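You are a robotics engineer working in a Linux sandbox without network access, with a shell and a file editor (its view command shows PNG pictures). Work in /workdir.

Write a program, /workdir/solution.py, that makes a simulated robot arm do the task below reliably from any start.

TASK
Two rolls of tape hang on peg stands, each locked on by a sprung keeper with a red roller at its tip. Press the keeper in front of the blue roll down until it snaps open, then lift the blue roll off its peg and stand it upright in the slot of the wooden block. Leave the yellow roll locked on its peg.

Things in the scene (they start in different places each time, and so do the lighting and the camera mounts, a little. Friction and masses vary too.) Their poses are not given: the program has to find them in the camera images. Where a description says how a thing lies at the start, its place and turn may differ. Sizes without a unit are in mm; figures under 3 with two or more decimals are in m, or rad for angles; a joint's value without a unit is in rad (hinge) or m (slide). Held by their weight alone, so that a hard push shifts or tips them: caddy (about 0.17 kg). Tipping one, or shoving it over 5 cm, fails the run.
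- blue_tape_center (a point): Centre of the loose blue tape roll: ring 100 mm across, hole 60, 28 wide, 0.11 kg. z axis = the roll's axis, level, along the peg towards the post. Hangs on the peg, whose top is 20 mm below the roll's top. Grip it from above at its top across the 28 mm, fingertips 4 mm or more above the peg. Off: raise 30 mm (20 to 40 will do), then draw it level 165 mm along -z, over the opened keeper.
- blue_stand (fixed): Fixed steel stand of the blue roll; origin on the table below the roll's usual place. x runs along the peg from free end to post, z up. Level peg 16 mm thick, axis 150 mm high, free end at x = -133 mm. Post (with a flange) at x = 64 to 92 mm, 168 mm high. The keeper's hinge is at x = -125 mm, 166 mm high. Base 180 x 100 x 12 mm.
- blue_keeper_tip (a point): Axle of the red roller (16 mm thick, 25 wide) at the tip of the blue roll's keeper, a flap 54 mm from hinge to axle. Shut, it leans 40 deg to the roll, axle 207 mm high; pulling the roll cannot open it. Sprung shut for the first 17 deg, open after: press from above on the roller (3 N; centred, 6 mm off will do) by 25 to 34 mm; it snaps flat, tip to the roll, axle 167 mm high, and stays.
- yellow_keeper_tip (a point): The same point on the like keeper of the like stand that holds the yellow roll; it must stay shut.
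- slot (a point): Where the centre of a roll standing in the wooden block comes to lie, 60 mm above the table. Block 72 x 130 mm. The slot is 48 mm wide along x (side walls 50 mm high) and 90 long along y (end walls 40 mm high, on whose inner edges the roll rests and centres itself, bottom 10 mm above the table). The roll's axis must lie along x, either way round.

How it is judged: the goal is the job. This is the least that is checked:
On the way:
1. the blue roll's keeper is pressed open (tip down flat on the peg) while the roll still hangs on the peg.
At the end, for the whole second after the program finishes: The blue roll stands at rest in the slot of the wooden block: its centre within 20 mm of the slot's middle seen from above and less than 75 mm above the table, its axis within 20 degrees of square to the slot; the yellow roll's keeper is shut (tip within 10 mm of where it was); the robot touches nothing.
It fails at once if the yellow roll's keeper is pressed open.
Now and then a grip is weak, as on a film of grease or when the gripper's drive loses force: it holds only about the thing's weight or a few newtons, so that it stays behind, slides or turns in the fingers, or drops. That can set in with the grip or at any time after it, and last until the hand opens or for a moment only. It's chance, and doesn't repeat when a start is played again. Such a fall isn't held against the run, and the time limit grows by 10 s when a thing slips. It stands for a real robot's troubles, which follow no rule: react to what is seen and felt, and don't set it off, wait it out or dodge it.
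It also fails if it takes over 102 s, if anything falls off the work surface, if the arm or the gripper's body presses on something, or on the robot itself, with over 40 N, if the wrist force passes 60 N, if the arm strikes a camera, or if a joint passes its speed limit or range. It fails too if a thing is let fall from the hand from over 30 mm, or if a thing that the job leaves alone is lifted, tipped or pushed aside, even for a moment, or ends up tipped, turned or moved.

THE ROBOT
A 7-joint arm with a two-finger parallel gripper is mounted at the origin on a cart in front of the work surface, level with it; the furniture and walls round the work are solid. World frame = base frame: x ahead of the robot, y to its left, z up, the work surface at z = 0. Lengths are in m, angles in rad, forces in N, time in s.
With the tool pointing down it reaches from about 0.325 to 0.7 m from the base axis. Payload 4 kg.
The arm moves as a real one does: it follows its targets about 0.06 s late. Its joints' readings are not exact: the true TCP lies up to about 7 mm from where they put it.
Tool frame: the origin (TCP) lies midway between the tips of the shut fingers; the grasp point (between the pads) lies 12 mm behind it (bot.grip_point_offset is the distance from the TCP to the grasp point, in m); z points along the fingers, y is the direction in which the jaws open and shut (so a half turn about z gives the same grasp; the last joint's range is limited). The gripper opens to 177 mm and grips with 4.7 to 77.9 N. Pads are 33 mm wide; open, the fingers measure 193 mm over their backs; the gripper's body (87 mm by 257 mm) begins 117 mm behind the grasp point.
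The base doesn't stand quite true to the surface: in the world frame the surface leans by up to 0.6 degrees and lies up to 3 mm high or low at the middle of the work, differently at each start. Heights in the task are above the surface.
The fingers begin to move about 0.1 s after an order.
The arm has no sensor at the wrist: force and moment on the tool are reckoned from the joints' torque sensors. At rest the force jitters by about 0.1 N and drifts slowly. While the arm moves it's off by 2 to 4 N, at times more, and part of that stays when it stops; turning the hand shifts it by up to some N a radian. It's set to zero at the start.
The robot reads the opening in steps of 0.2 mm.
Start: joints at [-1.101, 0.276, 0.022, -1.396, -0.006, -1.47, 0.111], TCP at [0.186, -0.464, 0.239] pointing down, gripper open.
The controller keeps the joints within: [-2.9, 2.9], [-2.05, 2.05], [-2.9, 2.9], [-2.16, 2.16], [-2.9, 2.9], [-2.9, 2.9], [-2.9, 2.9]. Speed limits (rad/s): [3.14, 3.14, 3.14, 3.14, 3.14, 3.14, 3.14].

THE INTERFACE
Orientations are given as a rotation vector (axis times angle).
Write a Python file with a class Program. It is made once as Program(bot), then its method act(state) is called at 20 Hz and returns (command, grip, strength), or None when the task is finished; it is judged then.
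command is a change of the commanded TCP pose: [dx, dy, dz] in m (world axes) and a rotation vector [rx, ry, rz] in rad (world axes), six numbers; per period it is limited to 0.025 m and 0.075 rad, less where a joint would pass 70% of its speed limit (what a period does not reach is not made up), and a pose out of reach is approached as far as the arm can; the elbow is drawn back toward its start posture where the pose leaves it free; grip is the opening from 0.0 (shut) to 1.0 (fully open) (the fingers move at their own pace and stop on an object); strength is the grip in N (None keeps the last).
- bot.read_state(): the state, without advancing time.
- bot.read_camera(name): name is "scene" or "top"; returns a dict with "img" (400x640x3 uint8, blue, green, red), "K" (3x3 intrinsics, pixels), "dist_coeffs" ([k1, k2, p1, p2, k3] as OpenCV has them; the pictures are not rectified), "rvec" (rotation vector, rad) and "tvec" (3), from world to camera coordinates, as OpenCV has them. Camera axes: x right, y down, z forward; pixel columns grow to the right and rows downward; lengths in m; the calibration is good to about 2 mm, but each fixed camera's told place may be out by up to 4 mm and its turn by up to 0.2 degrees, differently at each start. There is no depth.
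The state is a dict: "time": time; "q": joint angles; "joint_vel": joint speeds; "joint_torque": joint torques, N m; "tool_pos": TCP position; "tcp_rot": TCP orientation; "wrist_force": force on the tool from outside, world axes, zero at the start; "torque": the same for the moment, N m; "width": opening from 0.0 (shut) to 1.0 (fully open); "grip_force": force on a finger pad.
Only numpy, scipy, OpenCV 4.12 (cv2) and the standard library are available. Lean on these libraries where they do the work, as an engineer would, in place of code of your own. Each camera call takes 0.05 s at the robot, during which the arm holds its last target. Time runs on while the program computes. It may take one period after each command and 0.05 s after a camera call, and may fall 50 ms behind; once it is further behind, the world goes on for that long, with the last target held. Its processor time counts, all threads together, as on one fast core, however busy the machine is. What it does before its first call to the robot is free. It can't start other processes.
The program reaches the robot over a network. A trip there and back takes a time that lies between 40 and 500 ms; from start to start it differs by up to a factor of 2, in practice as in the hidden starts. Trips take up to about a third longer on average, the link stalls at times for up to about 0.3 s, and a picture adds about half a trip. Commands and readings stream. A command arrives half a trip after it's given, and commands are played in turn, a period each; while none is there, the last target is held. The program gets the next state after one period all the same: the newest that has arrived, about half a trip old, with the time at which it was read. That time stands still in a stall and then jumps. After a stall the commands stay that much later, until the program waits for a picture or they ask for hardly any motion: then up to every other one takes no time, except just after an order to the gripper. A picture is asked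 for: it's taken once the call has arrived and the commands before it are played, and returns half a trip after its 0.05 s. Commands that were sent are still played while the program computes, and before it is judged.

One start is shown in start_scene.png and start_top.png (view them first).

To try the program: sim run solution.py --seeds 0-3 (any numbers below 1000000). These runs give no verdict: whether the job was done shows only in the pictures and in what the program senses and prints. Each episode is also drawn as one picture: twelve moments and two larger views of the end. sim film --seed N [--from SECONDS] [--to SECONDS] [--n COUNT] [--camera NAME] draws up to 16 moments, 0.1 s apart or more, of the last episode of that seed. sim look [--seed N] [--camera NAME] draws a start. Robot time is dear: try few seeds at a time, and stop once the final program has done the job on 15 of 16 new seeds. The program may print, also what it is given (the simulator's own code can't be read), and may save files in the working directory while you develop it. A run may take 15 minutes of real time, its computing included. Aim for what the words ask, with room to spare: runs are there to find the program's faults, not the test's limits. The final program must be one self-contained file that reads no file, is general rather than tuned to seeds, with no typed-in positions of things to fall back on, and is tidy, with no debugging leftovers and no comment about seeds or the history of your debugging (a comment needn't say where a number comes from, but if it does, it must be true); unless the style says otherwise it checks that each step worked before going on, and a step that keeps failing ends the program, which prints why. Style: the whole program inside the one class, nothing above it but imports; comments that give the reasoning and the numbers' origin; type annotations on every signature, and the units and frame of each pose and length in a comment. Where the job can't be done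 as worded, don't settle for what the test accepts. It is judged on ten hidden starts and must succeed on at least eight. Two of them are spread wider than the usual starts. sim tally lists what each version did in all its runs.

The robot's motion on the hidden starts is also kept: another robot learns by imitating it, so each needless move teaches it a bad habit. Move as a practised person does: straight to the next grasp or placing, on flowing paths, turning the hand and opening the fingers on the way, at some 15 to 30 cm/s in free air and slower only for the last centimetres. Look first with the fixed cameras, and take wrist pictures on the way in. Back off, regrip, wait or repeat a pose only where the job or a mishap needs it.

View /workdir/start_scene.png

View /workdir/start_top.png

```bash
cd /workdir; ls -la; sim --help; sim run --help; sim look --help; sim film --help; nproc; python3 -V
```

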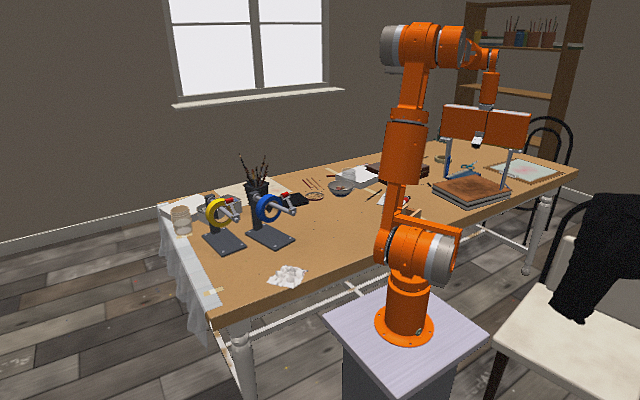

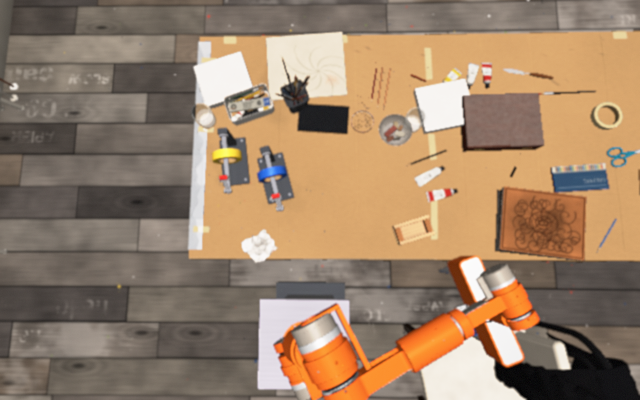

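```text
total 772
drwxr-xr-x  3 agent agent   4096 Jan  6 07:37 .
drwxr-xr-x 23 root  root    4096 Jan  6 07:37 ..
drwxr-xr-x  2 agent agent   4096 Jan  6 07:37 pics
-rw-r--r--  1 agent agent 462537 Jan  1  1970 start_scene.png
-rw-r--r--  1 agent agent 313838 Jan  1  1970 start_top.png
usage: sim [-h] {run,look,film,tally} ...

positional arguments:
  {run,look,film,tally}

options:
  -h, --help            show this help message and exit
usage: sim run [-h] [--seeds SEEDS] [--film] program

positional arguments:
  program

options:
  -h, --help     show this help message and exit
  --seeds SEEDS
  --film
usage: sim look [-h] [--seed SEED] [--camera CAMERA]

options:
  -h, --help       show this help message and exit
  --seed SEED
  --camera CAMERA
usage: sim film [-h] [--seed SEED] [--from START] [--to STOP] [--n N]
                [--camera CAMERA]

options:
  -h, --help       show this help message and exit
  --seed SEED
  --from START
  --to STOP
  --n N
  --camera CAMERA
4
Python 3.13.15
```

```bash
cd /workdir; for s in 0 1 2 3; do sim look --seed $s; done; sim look --seed 0 --camera top; ls -la pics; python3 -c "import cv2,scipy,numpy;print(cv2.__version__,scipy.__version__,numpy.__version__)"; pip list 2>/dev/null
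```

```text
picture: /workdir/pics/look_1.png
picture: /workdir/pics/look_2.png
picture: /workdir/pics/look_3.png
picture: /workdir/pics/look_4.png
picture: /workdir/pics/look_5.png
total 2108
drwxr-xr-x 2 agent agent   4096 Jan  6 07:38 .
drwxr-xr-x 3 agent agent   4096 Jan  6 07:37 ..
-rw-r--r-- 1 agent agent 452405 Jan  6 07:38 look_1.png
-rw-r--r-- 1 agent agent 455841 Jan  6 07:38 look_2.png
-rw-r--r-- 1 agent agent 460609 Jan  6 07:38 look_3.png
-rw-r--r-- 1 agent agent 459695 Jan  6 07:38 look_4.png
-rw-r--r-- 1 agent agent 310726 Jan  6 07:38 look_5.png
4.12.0 1.16.1 2.3.5
```

```bash
cd /workdir; mkdir -p data; cat > cap.py <<'E'
import numpy as np, pickle, time, os
class Program:
    def __init__(self, bot):
        self.bot=bot
        print([a for a in dir(bot) if not a.startswith('_')], bot.grip_point_offset)
    def act(self, s):
        d={'state':s}
        for n in ('top','scene'):
            d[n]=self.bot.read_camera(n); print(self.bot.read_state()['time'])
        d['top2']=self.bot.read_camera('top')
        k=len(os.listdir('/workdir/data'))
        pickle.dump(d,open(f'/workdir/data/c{k}.pkl','wb'))
        print(k,s)
        for n in ('top','scene'): print({k:v for k,v in d[n].items() if k!='img'})
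        return None
E
sim run cap.py --seeds 0-1; ls data pics
```

```text
seed 0: ran (3.21 s)
  peaks (forces smoothed over 0.04 s; joint_speed as a share of its limit): {'wrist_N': 0.49, 'joint_speed': 0.0}
  printed:
    ['MotionError', 'grip_point_offset', 'read_camera', 'read_state'] 0.0115
    0.4333
    1.0333
    1 {'time': 0.0, 'q': array([-1.09978469,  0.27974772,  0.02611902, -1.39997136, -0.00612338,
           -1.46783596,  0.11158545]), 'joint_vel': array([-0.00247655,  0.00264342, -0.00220373, -0.0035499 ,  0.00200097,
            0.0046844 ,  0.00040005]), 'joint_torque': array([-1.27859693e-01, -2.13285896e+01, -9.89087527e-01,  1.15896931e+01,
           -1.61270254e+00,  3.60128703e-02,  4.92154073e-03]), 'tool_pos': array([ 0.18766596, -0.46275864,  0.23498177]), 'tcp_rot': array([-2.60248849,  1.75308005,  0.00734634]), 'wrist_force': array([0., 0., 0.]), 'torque': array([-0.00192778, -0.00124696, -0.00289968]), 'grip_force': 0.0, 'width': 0.9998647125140925}
    {'K': array([[398.87803141,   0.        , 313.62653481],
           [  0.        , 398.87803141, 194.93534438],
           [  0.        ,   0.        ,   1.        ]]), 'dist_coeffs': array([0.01497818, 0.        , 0.        , 0.        , 0.        ]), 'rvec': array([ 2.13897486, -2.13091708,  0.17039764]), 'tvec': array([-0.03888251,  0.5318983 ,  1.3715659 ])}
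    {'K': array([[351.22262076,   0.        , 321.80562101],
           [  0.        , 351.22262076, 201.4960149 ],
           [  0.        ,   0.        ,   1.        ]]), 'dist_coeffs': array([-0.06645794,  0.        ,  0.        ,  0.        ,  0.        ]), 'rvec': array([ 1.0671788 , -2.01788791,  1.25353861]), 'tvec': array([0.21122727, 0.30884875, 0.87623019])}
seed 1: ran (3.11 s)
  peaks (forces smoothed over 0.04 s; joint_speed as a share of its limit): {'wrist_N': 0.18, 'joint_speed': 0.0}
  printed:
    ['MotionError', 'grip_point_offset', 'read_camera', 'read_state'] 0.0115
    0.4083
    0.9667
    0 {'time': 0.0, 'q': array([-1.10283895,  0.27573828,  0.02607106, -1.40007987, -0.00412771,
           -1.46775179,  0.11275624]), 'joint_vel': array([-0.00175701, -0.00040641,  0.00416364,  0.00248166,  0.0025565 ,
            0.00319358,  0.00123287]), 'joint_torque': array([ 3.87415815e-01, -2.83733894e+01, -5.68067496e-01,  1.16326332e+01,
           -9.46394944e-01,  2.55638524e-02,  4.97677230e-03]), 'tool_pos': array([ 0.18689362, -0.46294046,  0.23683455]), 'tcp_rot': array([-2.59872082e+00,  1.75900932e+00,  4.44224161e-04]), 'wrist_force': array([0., 0., 0.]), 'torque': array([ 0.00286143, -0.00654683,  0.00193695]), 'grip_force': 0.0, 'width': 0.9998647125140925}
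    {'K': array([[398.87803141,   0.        , 313.62653481],
           [  0.        , 398.87803141, 194.93534438],
           [  0.        ,   0.        ,   1.        ]]), 'dist_coeffs': array([0.01497818, 0.        , 0.        , 0.        , 0.        ]), 'rvec': array([ 2.13723949, -2.17774015,  0.14831111]), 'tvec': array([-0.0475243 ,  0.50084659,  1.3817623 ])}
    {'K': array([[351.22262076,   0.        , 321.80562101],
           [  0.        , 351.22262076, 201.4960149 ],
           [  0.        ,   0.        ,   1.        ]]), 'dist_coeffs': array([-0.06645794,  0.        ,  0.        ,  0.        ,  0.        ]), 'rvec': array([ 1.12307447, -1.9970223 ,  1.25751949]), 'tvec': array([0.24201677, 0.32150908, 0.87105754])}
2 run
data:
c0.pkl
c1.pkl

pics:
look_1.png
look_2.png
look_3.png
look_4.png
look_5.png
```

```bash
cd /workdir; mv data/c1.pkl data/s0.pkl; mv data/c0.pkl data/s1.pkl; cat > cap.py <<'E'
import numpy as np, pickle
class Program:
    def __init__(self, bot):
        self.bot=bot
    def act(self, s):
        d={'state':s}
        for n in ('top','scene'):
            d[n]=self.bot.read_camera(n)
        k=int(d['top']['img'].sum())
        pickle.dump(d,open(f'/workdir/data/tmp{k}.pkl','wb'))
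        print('ID',k, self.bot.read_state()['time'])
        return None
E
cat > ren.py <<'E'
import sys,re,os
seed=None
for l in sys.stdin:
    print(l,end='')
    m=re.match(r'seed (\d+)',l)
    if m: seed=m.group(1)
    m=re.search(r'ID (\d+)',l)
    if m and os.path.exists(f'data/tmp{m.group(1)}.pkl'): os.rename(f'data/tmp{m.group(1)}.pkl',f'data/s{seed}.pkl')
E
sim run cap.py --seeds 2-15 | python3 ren.py | grep ID
cat > mont.py <<'E'
import pickle,cv2,numpy as np,sys
for cam,box in (('top',(130,60,530,310)),('scene',(130,110,530,360))):
    ims=[]
    for s in range(16):
        d=pickle.load(open(f'data/s{s}.pkl','rb'))
        im=d[cam]['img'][box[1]:box[3],box[0]:box[2]].copy()
        cv2.putText(im,str(s),(5,20),0,0.7,(0,255,0),2)
        ims.append(im)
    cv2.imwrite(f'pics/m_{cam}.png',np.vstack([np.hstack(ims[i:i+4]) for i in range(0,16,4)]))
E
python3 mont.py
```

View /workdir/pics/m_top.png

View /workdir/pics/m_scene.png

```text
    ID 96040237 0.8333
    ID 94237089 1.3083
    ID 88419339 1.3
    ID 88819116 0.7417
    ID 88253281 0.8167
    ID 91062901 0.975
    ID 90330579 1.1333
    ID 89172202 0.9917
    ID 99307441 0.8167
    ID 89347888 1.3083
    ID 88376971 0.825
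    ID 94549332 1.0833
    ID 96748599 1.35
    ID 93359934 0.9333
```

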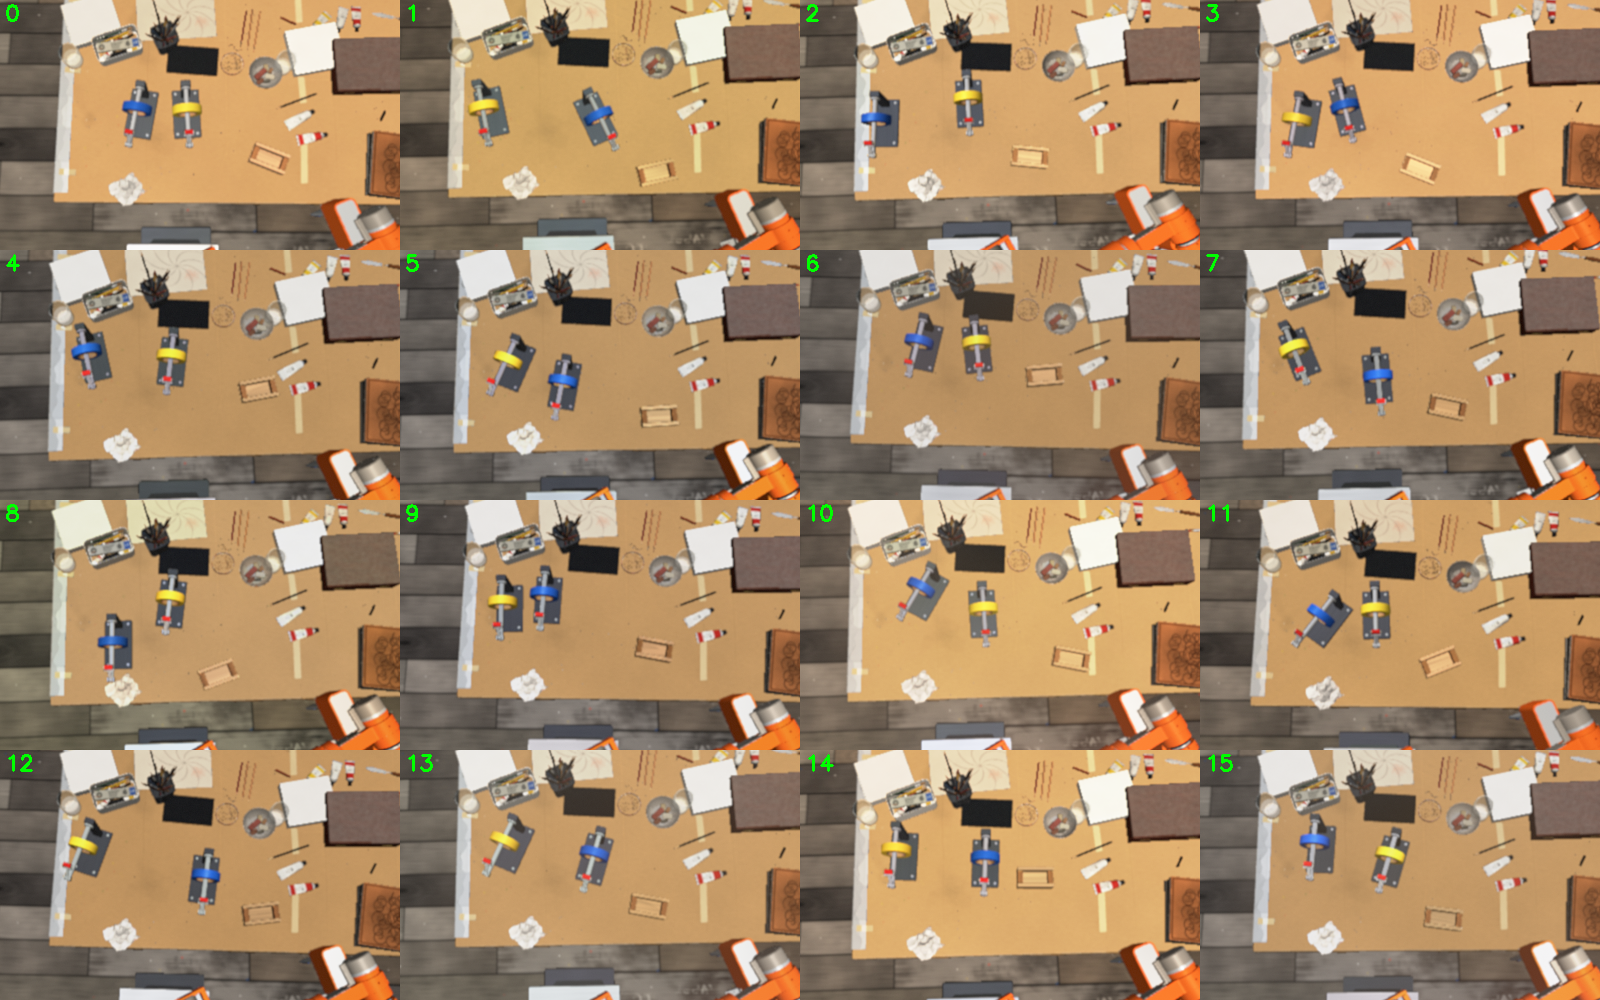

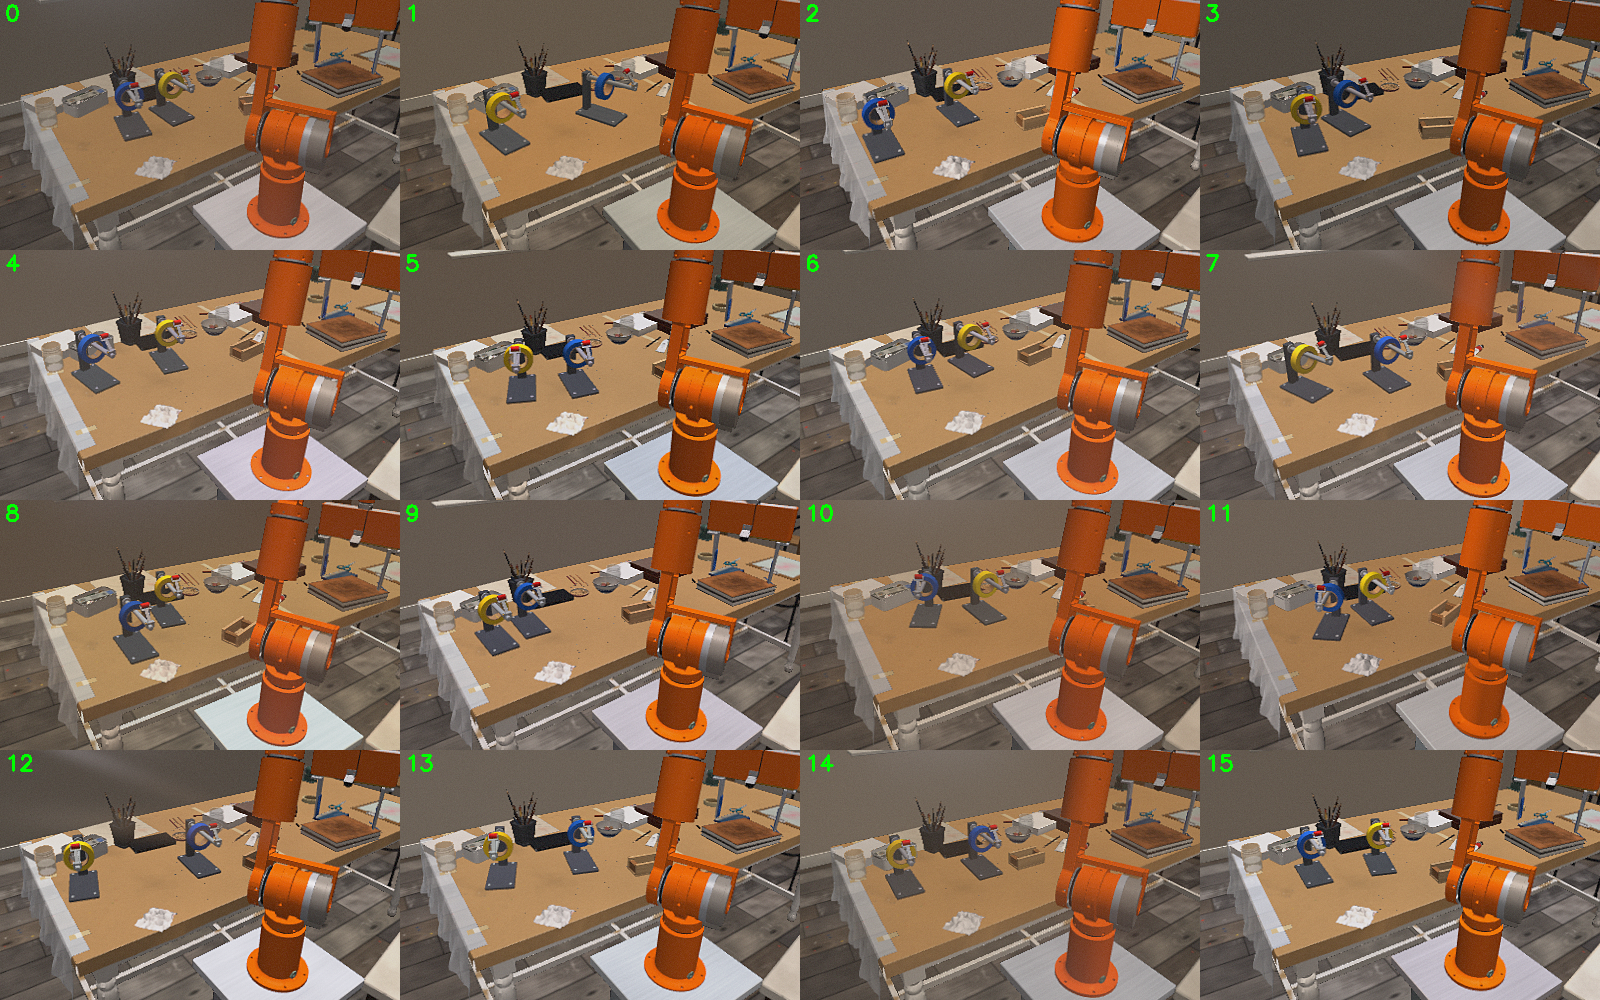

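```bash
cd /workdir; cat > util.py <<'E'
import pickle,cv2,numpy as np
def load(s): return pickle.load(open(f'/workdir/data/s{s}.pkl','rb'))
def proj(c,P): return cv2.projectPoints(np.asarray(P,float).reshape(-1,3),c['rvec'],c['tvec'],c['K'],c['dist_coeffs'])[0].reshape(-1,2)
def back(c,uv,z):
    n=cv2.undistortPoints(np.asarray(uv,float).reshape(-1,1,2),c['K'],c['dist_coeffs']).reshape(-1,2)
    R=cv2.Rodrigues(c['rvec'])[0]; o=-R.T@c['tvec']; d=np.c_[n,np.ones(len(n))]@R
    return o+d*((z-o[2])/d[:,2])[:,None]
def crop(im,c,r,k,interp=cv2.INTER_CUBIC):
    x,y=int(c[0]),int(c[1]); p=cv2.copyMakeBorder(im,r,r,r,r,0)
    return cv2.resize(p[y:y+2*r,x:x+2*r],None,fx=k,fy=k,interpolation=interp)
E
cat > z.py <<'E'
from util import *
rows=[]
for s,b,bl in ((1,(327,178),(386,233)),(14,(315,170),(365,188)),(4,(217,160),(388,199))):
    d=load(s); P=back(d['top'],b,0.16)[0]; B=back(d['top'],bl,0.03)[0]; print(P,B)
    for n in('top','scene'):
        R=cv2.Rodrigues(d[n]['rvec'])[0]; print(n,-R.T@d[n]['tvec'])
    rows.append(np.hstack([crop(d['top']['img'],b,45,5),crop(d['scene']['img'],proj(d['scene'],P-[0.02,0,0.05])[0],45,5),crop(d['top']['img'],bl,25,9),crop(d['scene']['img'],proj(d['scene'],B)[0],25,9)]))
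cv2.imwrite('pics/z.png',np.vstack(rows))
E
python3 z.py
```

View /workdir/pics/z.png

```text
[ 0.53782582 -0.10025151  0.16      ] [ 0.36079626 -0.30842861  0.03      ]
top [ 0.31663686 -0.04488756  1.43530455]
scene [-0.42641798  0.54292019  0.6663984 ]
[ 0.59602822 -0.05144588  0.16      ] [ 0.55834948 -0.22920353  0.03      ]
top [ 0.2737628  -0.04727783  1.42966298]
scene [-0.44404258  0.54114535  0.64770427]
[0.64599762 0.25679245 0.16      ] [ 0.51892799 -0.32208174  0.03      ]
top [ 0.31464971 -0.043657    1.43534298]
scene [-0.43213873  0.54734372  0.68617149]
```

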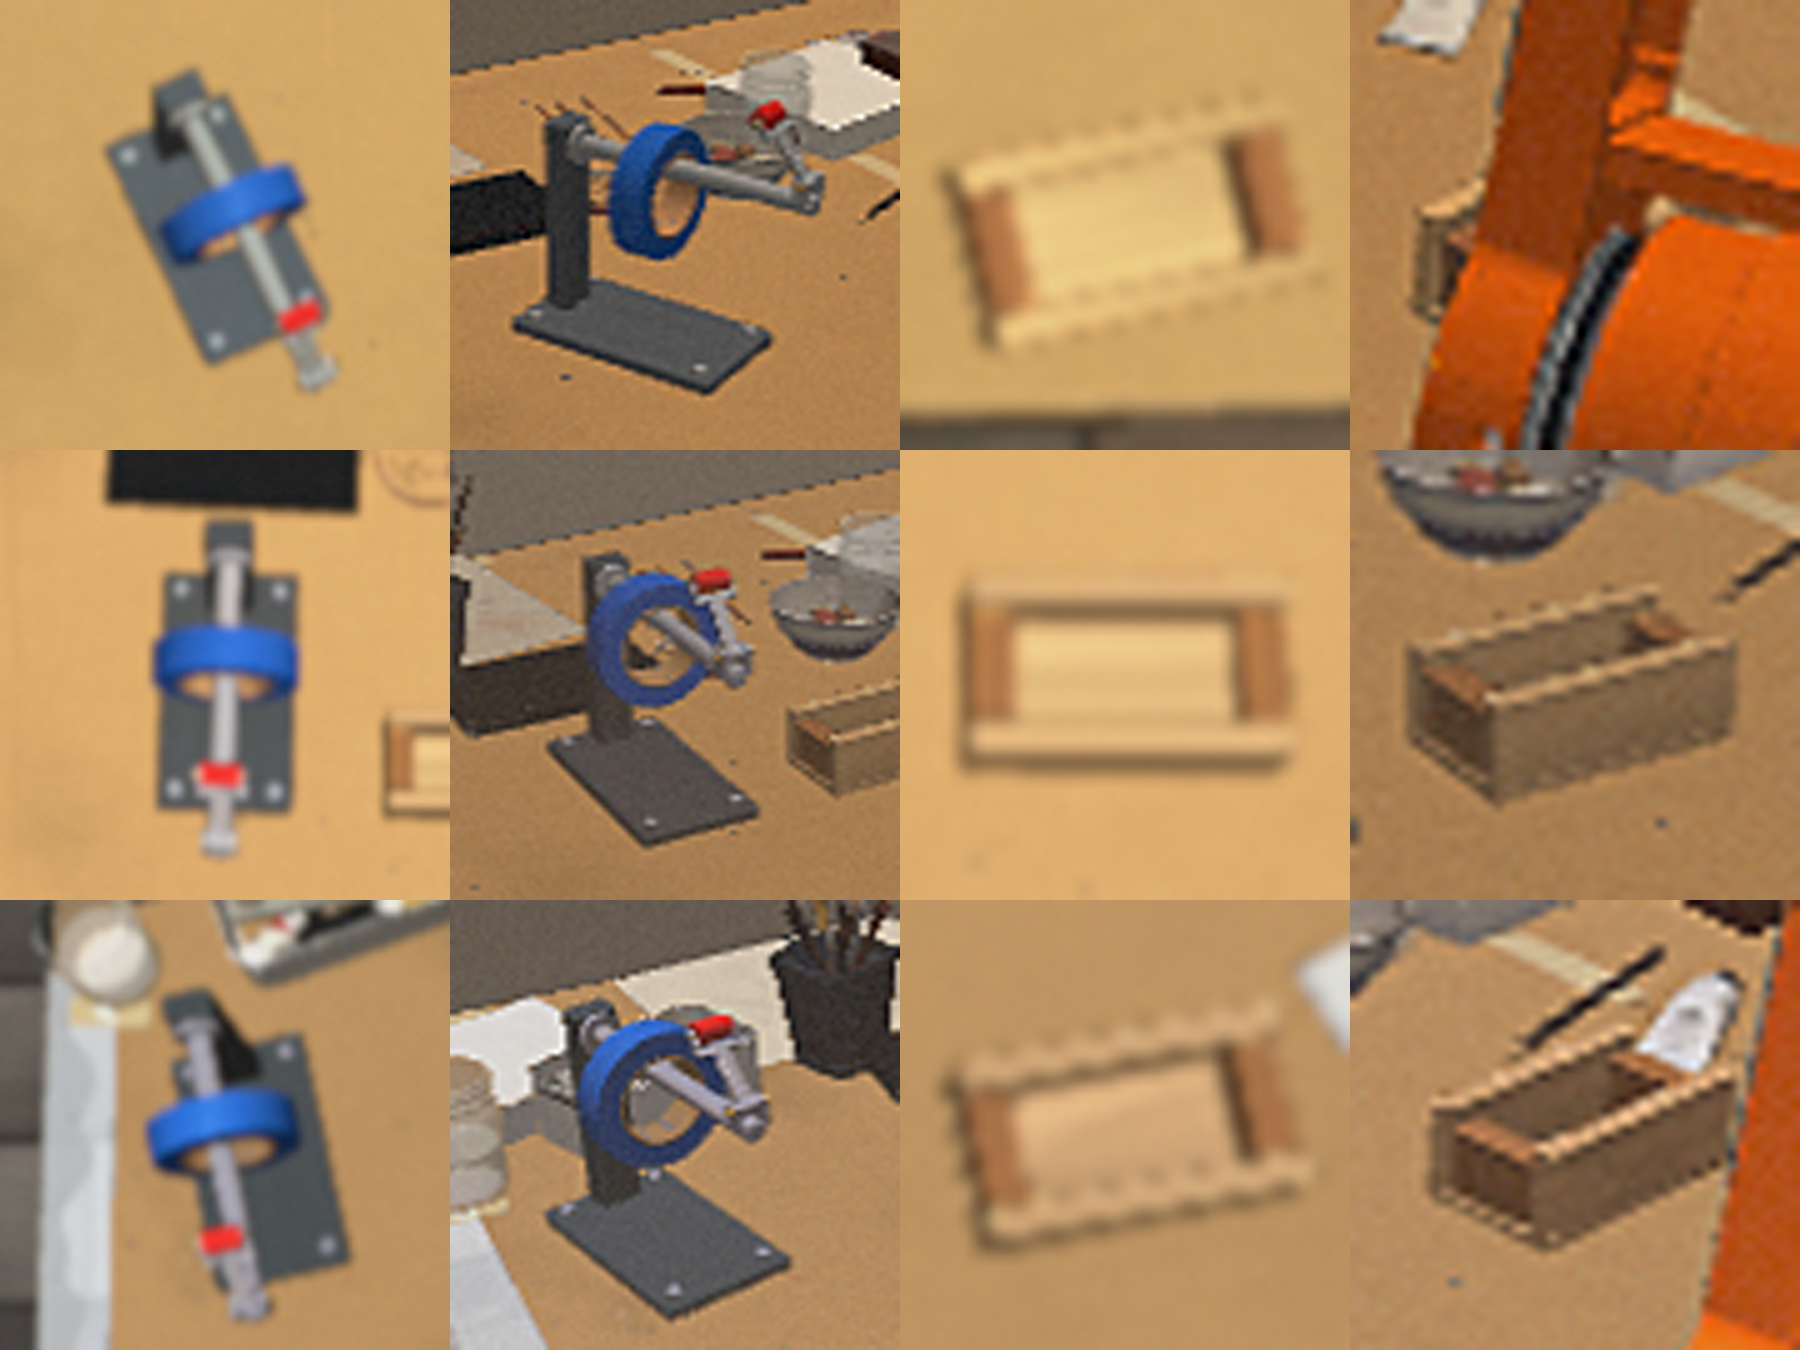

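```bash
cd /workdir; cat > exp1.py <<'E'
import numpy as np, pickle, cv2
from scipy.spatial.transform import Rotation as Rot
def back(c,uv,z):
    n=cv2.undistortPoints(np.asarray(uv,float).reshape(-1,1,2),c['K'],c['dist_coeffs']).reshape(-1,2)
    R=cv2.Rodrigues(c['rvec'])[0]; o=-R.T@c['tvec']; d=np.c_[n,np.ones(len(n))]@R
    return o+d*((z-o[2])/d[:,2])[:,None]
def down(yaw): # jaws along yaw
    y=np.array([np.cos(yaw),np.sin(yaw),0]); z=np.array([0,0,-1.]); return Rot.from_matrix(np.c_[np.cross(y,z),y,z])
class Program:
    def __init__(self, bot):
        self.bot=bot; self.g=None; self.log=[]; self.pics=[]; self.grip=1.0; self.tag=''
    def act(self, s):
        self.s=s
        if self.g is None:
            self.p=s['tool_pos'].copy(); self.R=Rot.from_rotvec(s['tcp_rot']); self.g=self.run()
        c=next(self.g,None)
        self.log.append((self.tag,s,self.p.copy(),self.R.as_rotvec()))
        if c is None:
            pickle.dump((self.log,self.pics),open(f'/workdir/data/e1_{self.k}.pkl','wb')); print('ID',self.k); return None
        return c,self.grip,25.
    def mv(self,p,R=None,v=0.2,lin=False):
        p0,R0=self.p.copy(),self.R; R=R0 if R is None else R; w=(R*R0.inv()).as_rotvec()
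        n=int(max(np.linalg.norm(p-p0)/v,np.linalg.norm(w)/0.6,0.3)*20)
        for i in range(1,n+1):
            u=i/n; u=u if lin else u*u*(3-2*u)
            q=p0+u*(p-p0); Q=Rot.from_rotvec(u*w)*R0
            c=np.r_[q-self.p,(Q*self.R.inv()).as_rotvec()]; self.p,self.R=q,Q
            yield c
    def wait(self,n):
        for i in range(n): yield np.zeros(6)
    def snap(self,tag):
        yield from self.wait(5)
        a={n:self.bot.read_camera(n) for n in('top','scene')}; a['state']=self.bot.read_state(); a['tag']=tag; a['cmd']=self.p.copy(); self.pics.append(a)
    def run(self):
        yield from self.snap('start')
        c=self.pics[0]['top']; im=c['img'].astype(float); self.k=int(im.sum()); B,G,R=im.transpose(2,0,1)
        def blobs(m):
            n,l,st,ce=cv2.connectedComponentsWithStats(m.astype(np.uint8)); return st[1:,4],ce[1:]
        a,ce=blobs((B>1.7*R)&(B>90)); P=back(c,ce,0.175); ok=(P[:,1]>-0.3); roll=P[ok][np.argmax(a[ok])]
        a,ce=blobs((R>2.5*G)&(R>2.5*B)&(R>120)); P=back(c,ce,0.21); tip=P[np.argmin(np.linalg.norm(P-roll,axis=1))]
        u=roll-tip; u[2]=0; print(roll,tip,np.linalg.norm(u)); u/=np.linalg.norm(u); yaw=np.arctan2(u[1],u[0]); Z=np.array([0,0,1.])
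        self.grip=0
        t=tip+0.003*u; t[2]=0.24
        yield from self.mv(np.array([0.4,-0.25,0.28]),down(yaw))
        yield from self.snap('mid')
        yield from self.mv(t+0.03*Z); yield from self.mv(t)
        yield from self.snap('hover')
        self.tag='press'
        yield from self.mv(t-0.055*Z,v=0.03,lin=True)
        yield from self.snap('pressed'); self.tag='up'
        yield from self.mv(t-0.02*Z); self.grip=0.06/0.177
        r=roll.copy(); r[2]=0.22
        yield from self.mv(r); yield from self.snap('overroll'); self.tag='down'
        r[2]=0.167
        yield from self.mv(r,v=0.05); self.tag='close'; self.grip=0
        yield from self.wait(25); yield from self.snap('grip'); self.tag='lift'
        yield from self.mv(r+0.03*Z,v=0.06); self.tag='draw'
        yield from self.mv(r+0.03*Z-0.165*u,v=0.1); yield from self.snap('off'); self.tag='carry'
        b=np.array([0.558,-0.229,0.17]) 
        yield from self.mv(np.array([0.43,-0.229,0.2]))
        yield from self.mv(b,down(0.0)); yield from self.snap('overslot'); self.tag='lower'
        yield from self.mv(b-0.025*Z,v=0.05); yield from self.mv(b-0.07*Z,v=0.02,lin=True); yield from self.wait(10); self.tag='open'; self.grip=0.4
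        yield from self.wait(20); yield from self.mv(b+0.02*Z); yield from self.snap('end')
E
sim run exp1.py --seeds 14; ls data pics
```

```text
seed 14: ran (37.16 s)
  peaks (forces smoothed over 0.04 s; joint_speed as a share of its limit): {'wrist_N': 42.95, 'joint_speed': 0.33}
  printed:
    [ 0.60766941 -0.05234259  0.175     ] [ 0.52116426 -0.04670694  0.21      ] 0.08668852873538196
    ID 96747459
seed 14 drawn, picture: /workdir/pics/film_17_14.png
1 run
data:
e1_96747459.pkl
s0.pkl
s1.pkl
s10.pkl
s11.pkl
s12.pkl
s13.pkl
s14.pkl
s15.pkl
s2.pkl
s3.pkl
s4.pkl
s5.pkl
s6.pkl
s7.pkl
s8.pkl
s9.pkl

pics:
film_17_14.png
look_1.png
look_2.png
look_3.png
look_4.png
look_5.png
m_scene.png
m_top.png
z.png
```

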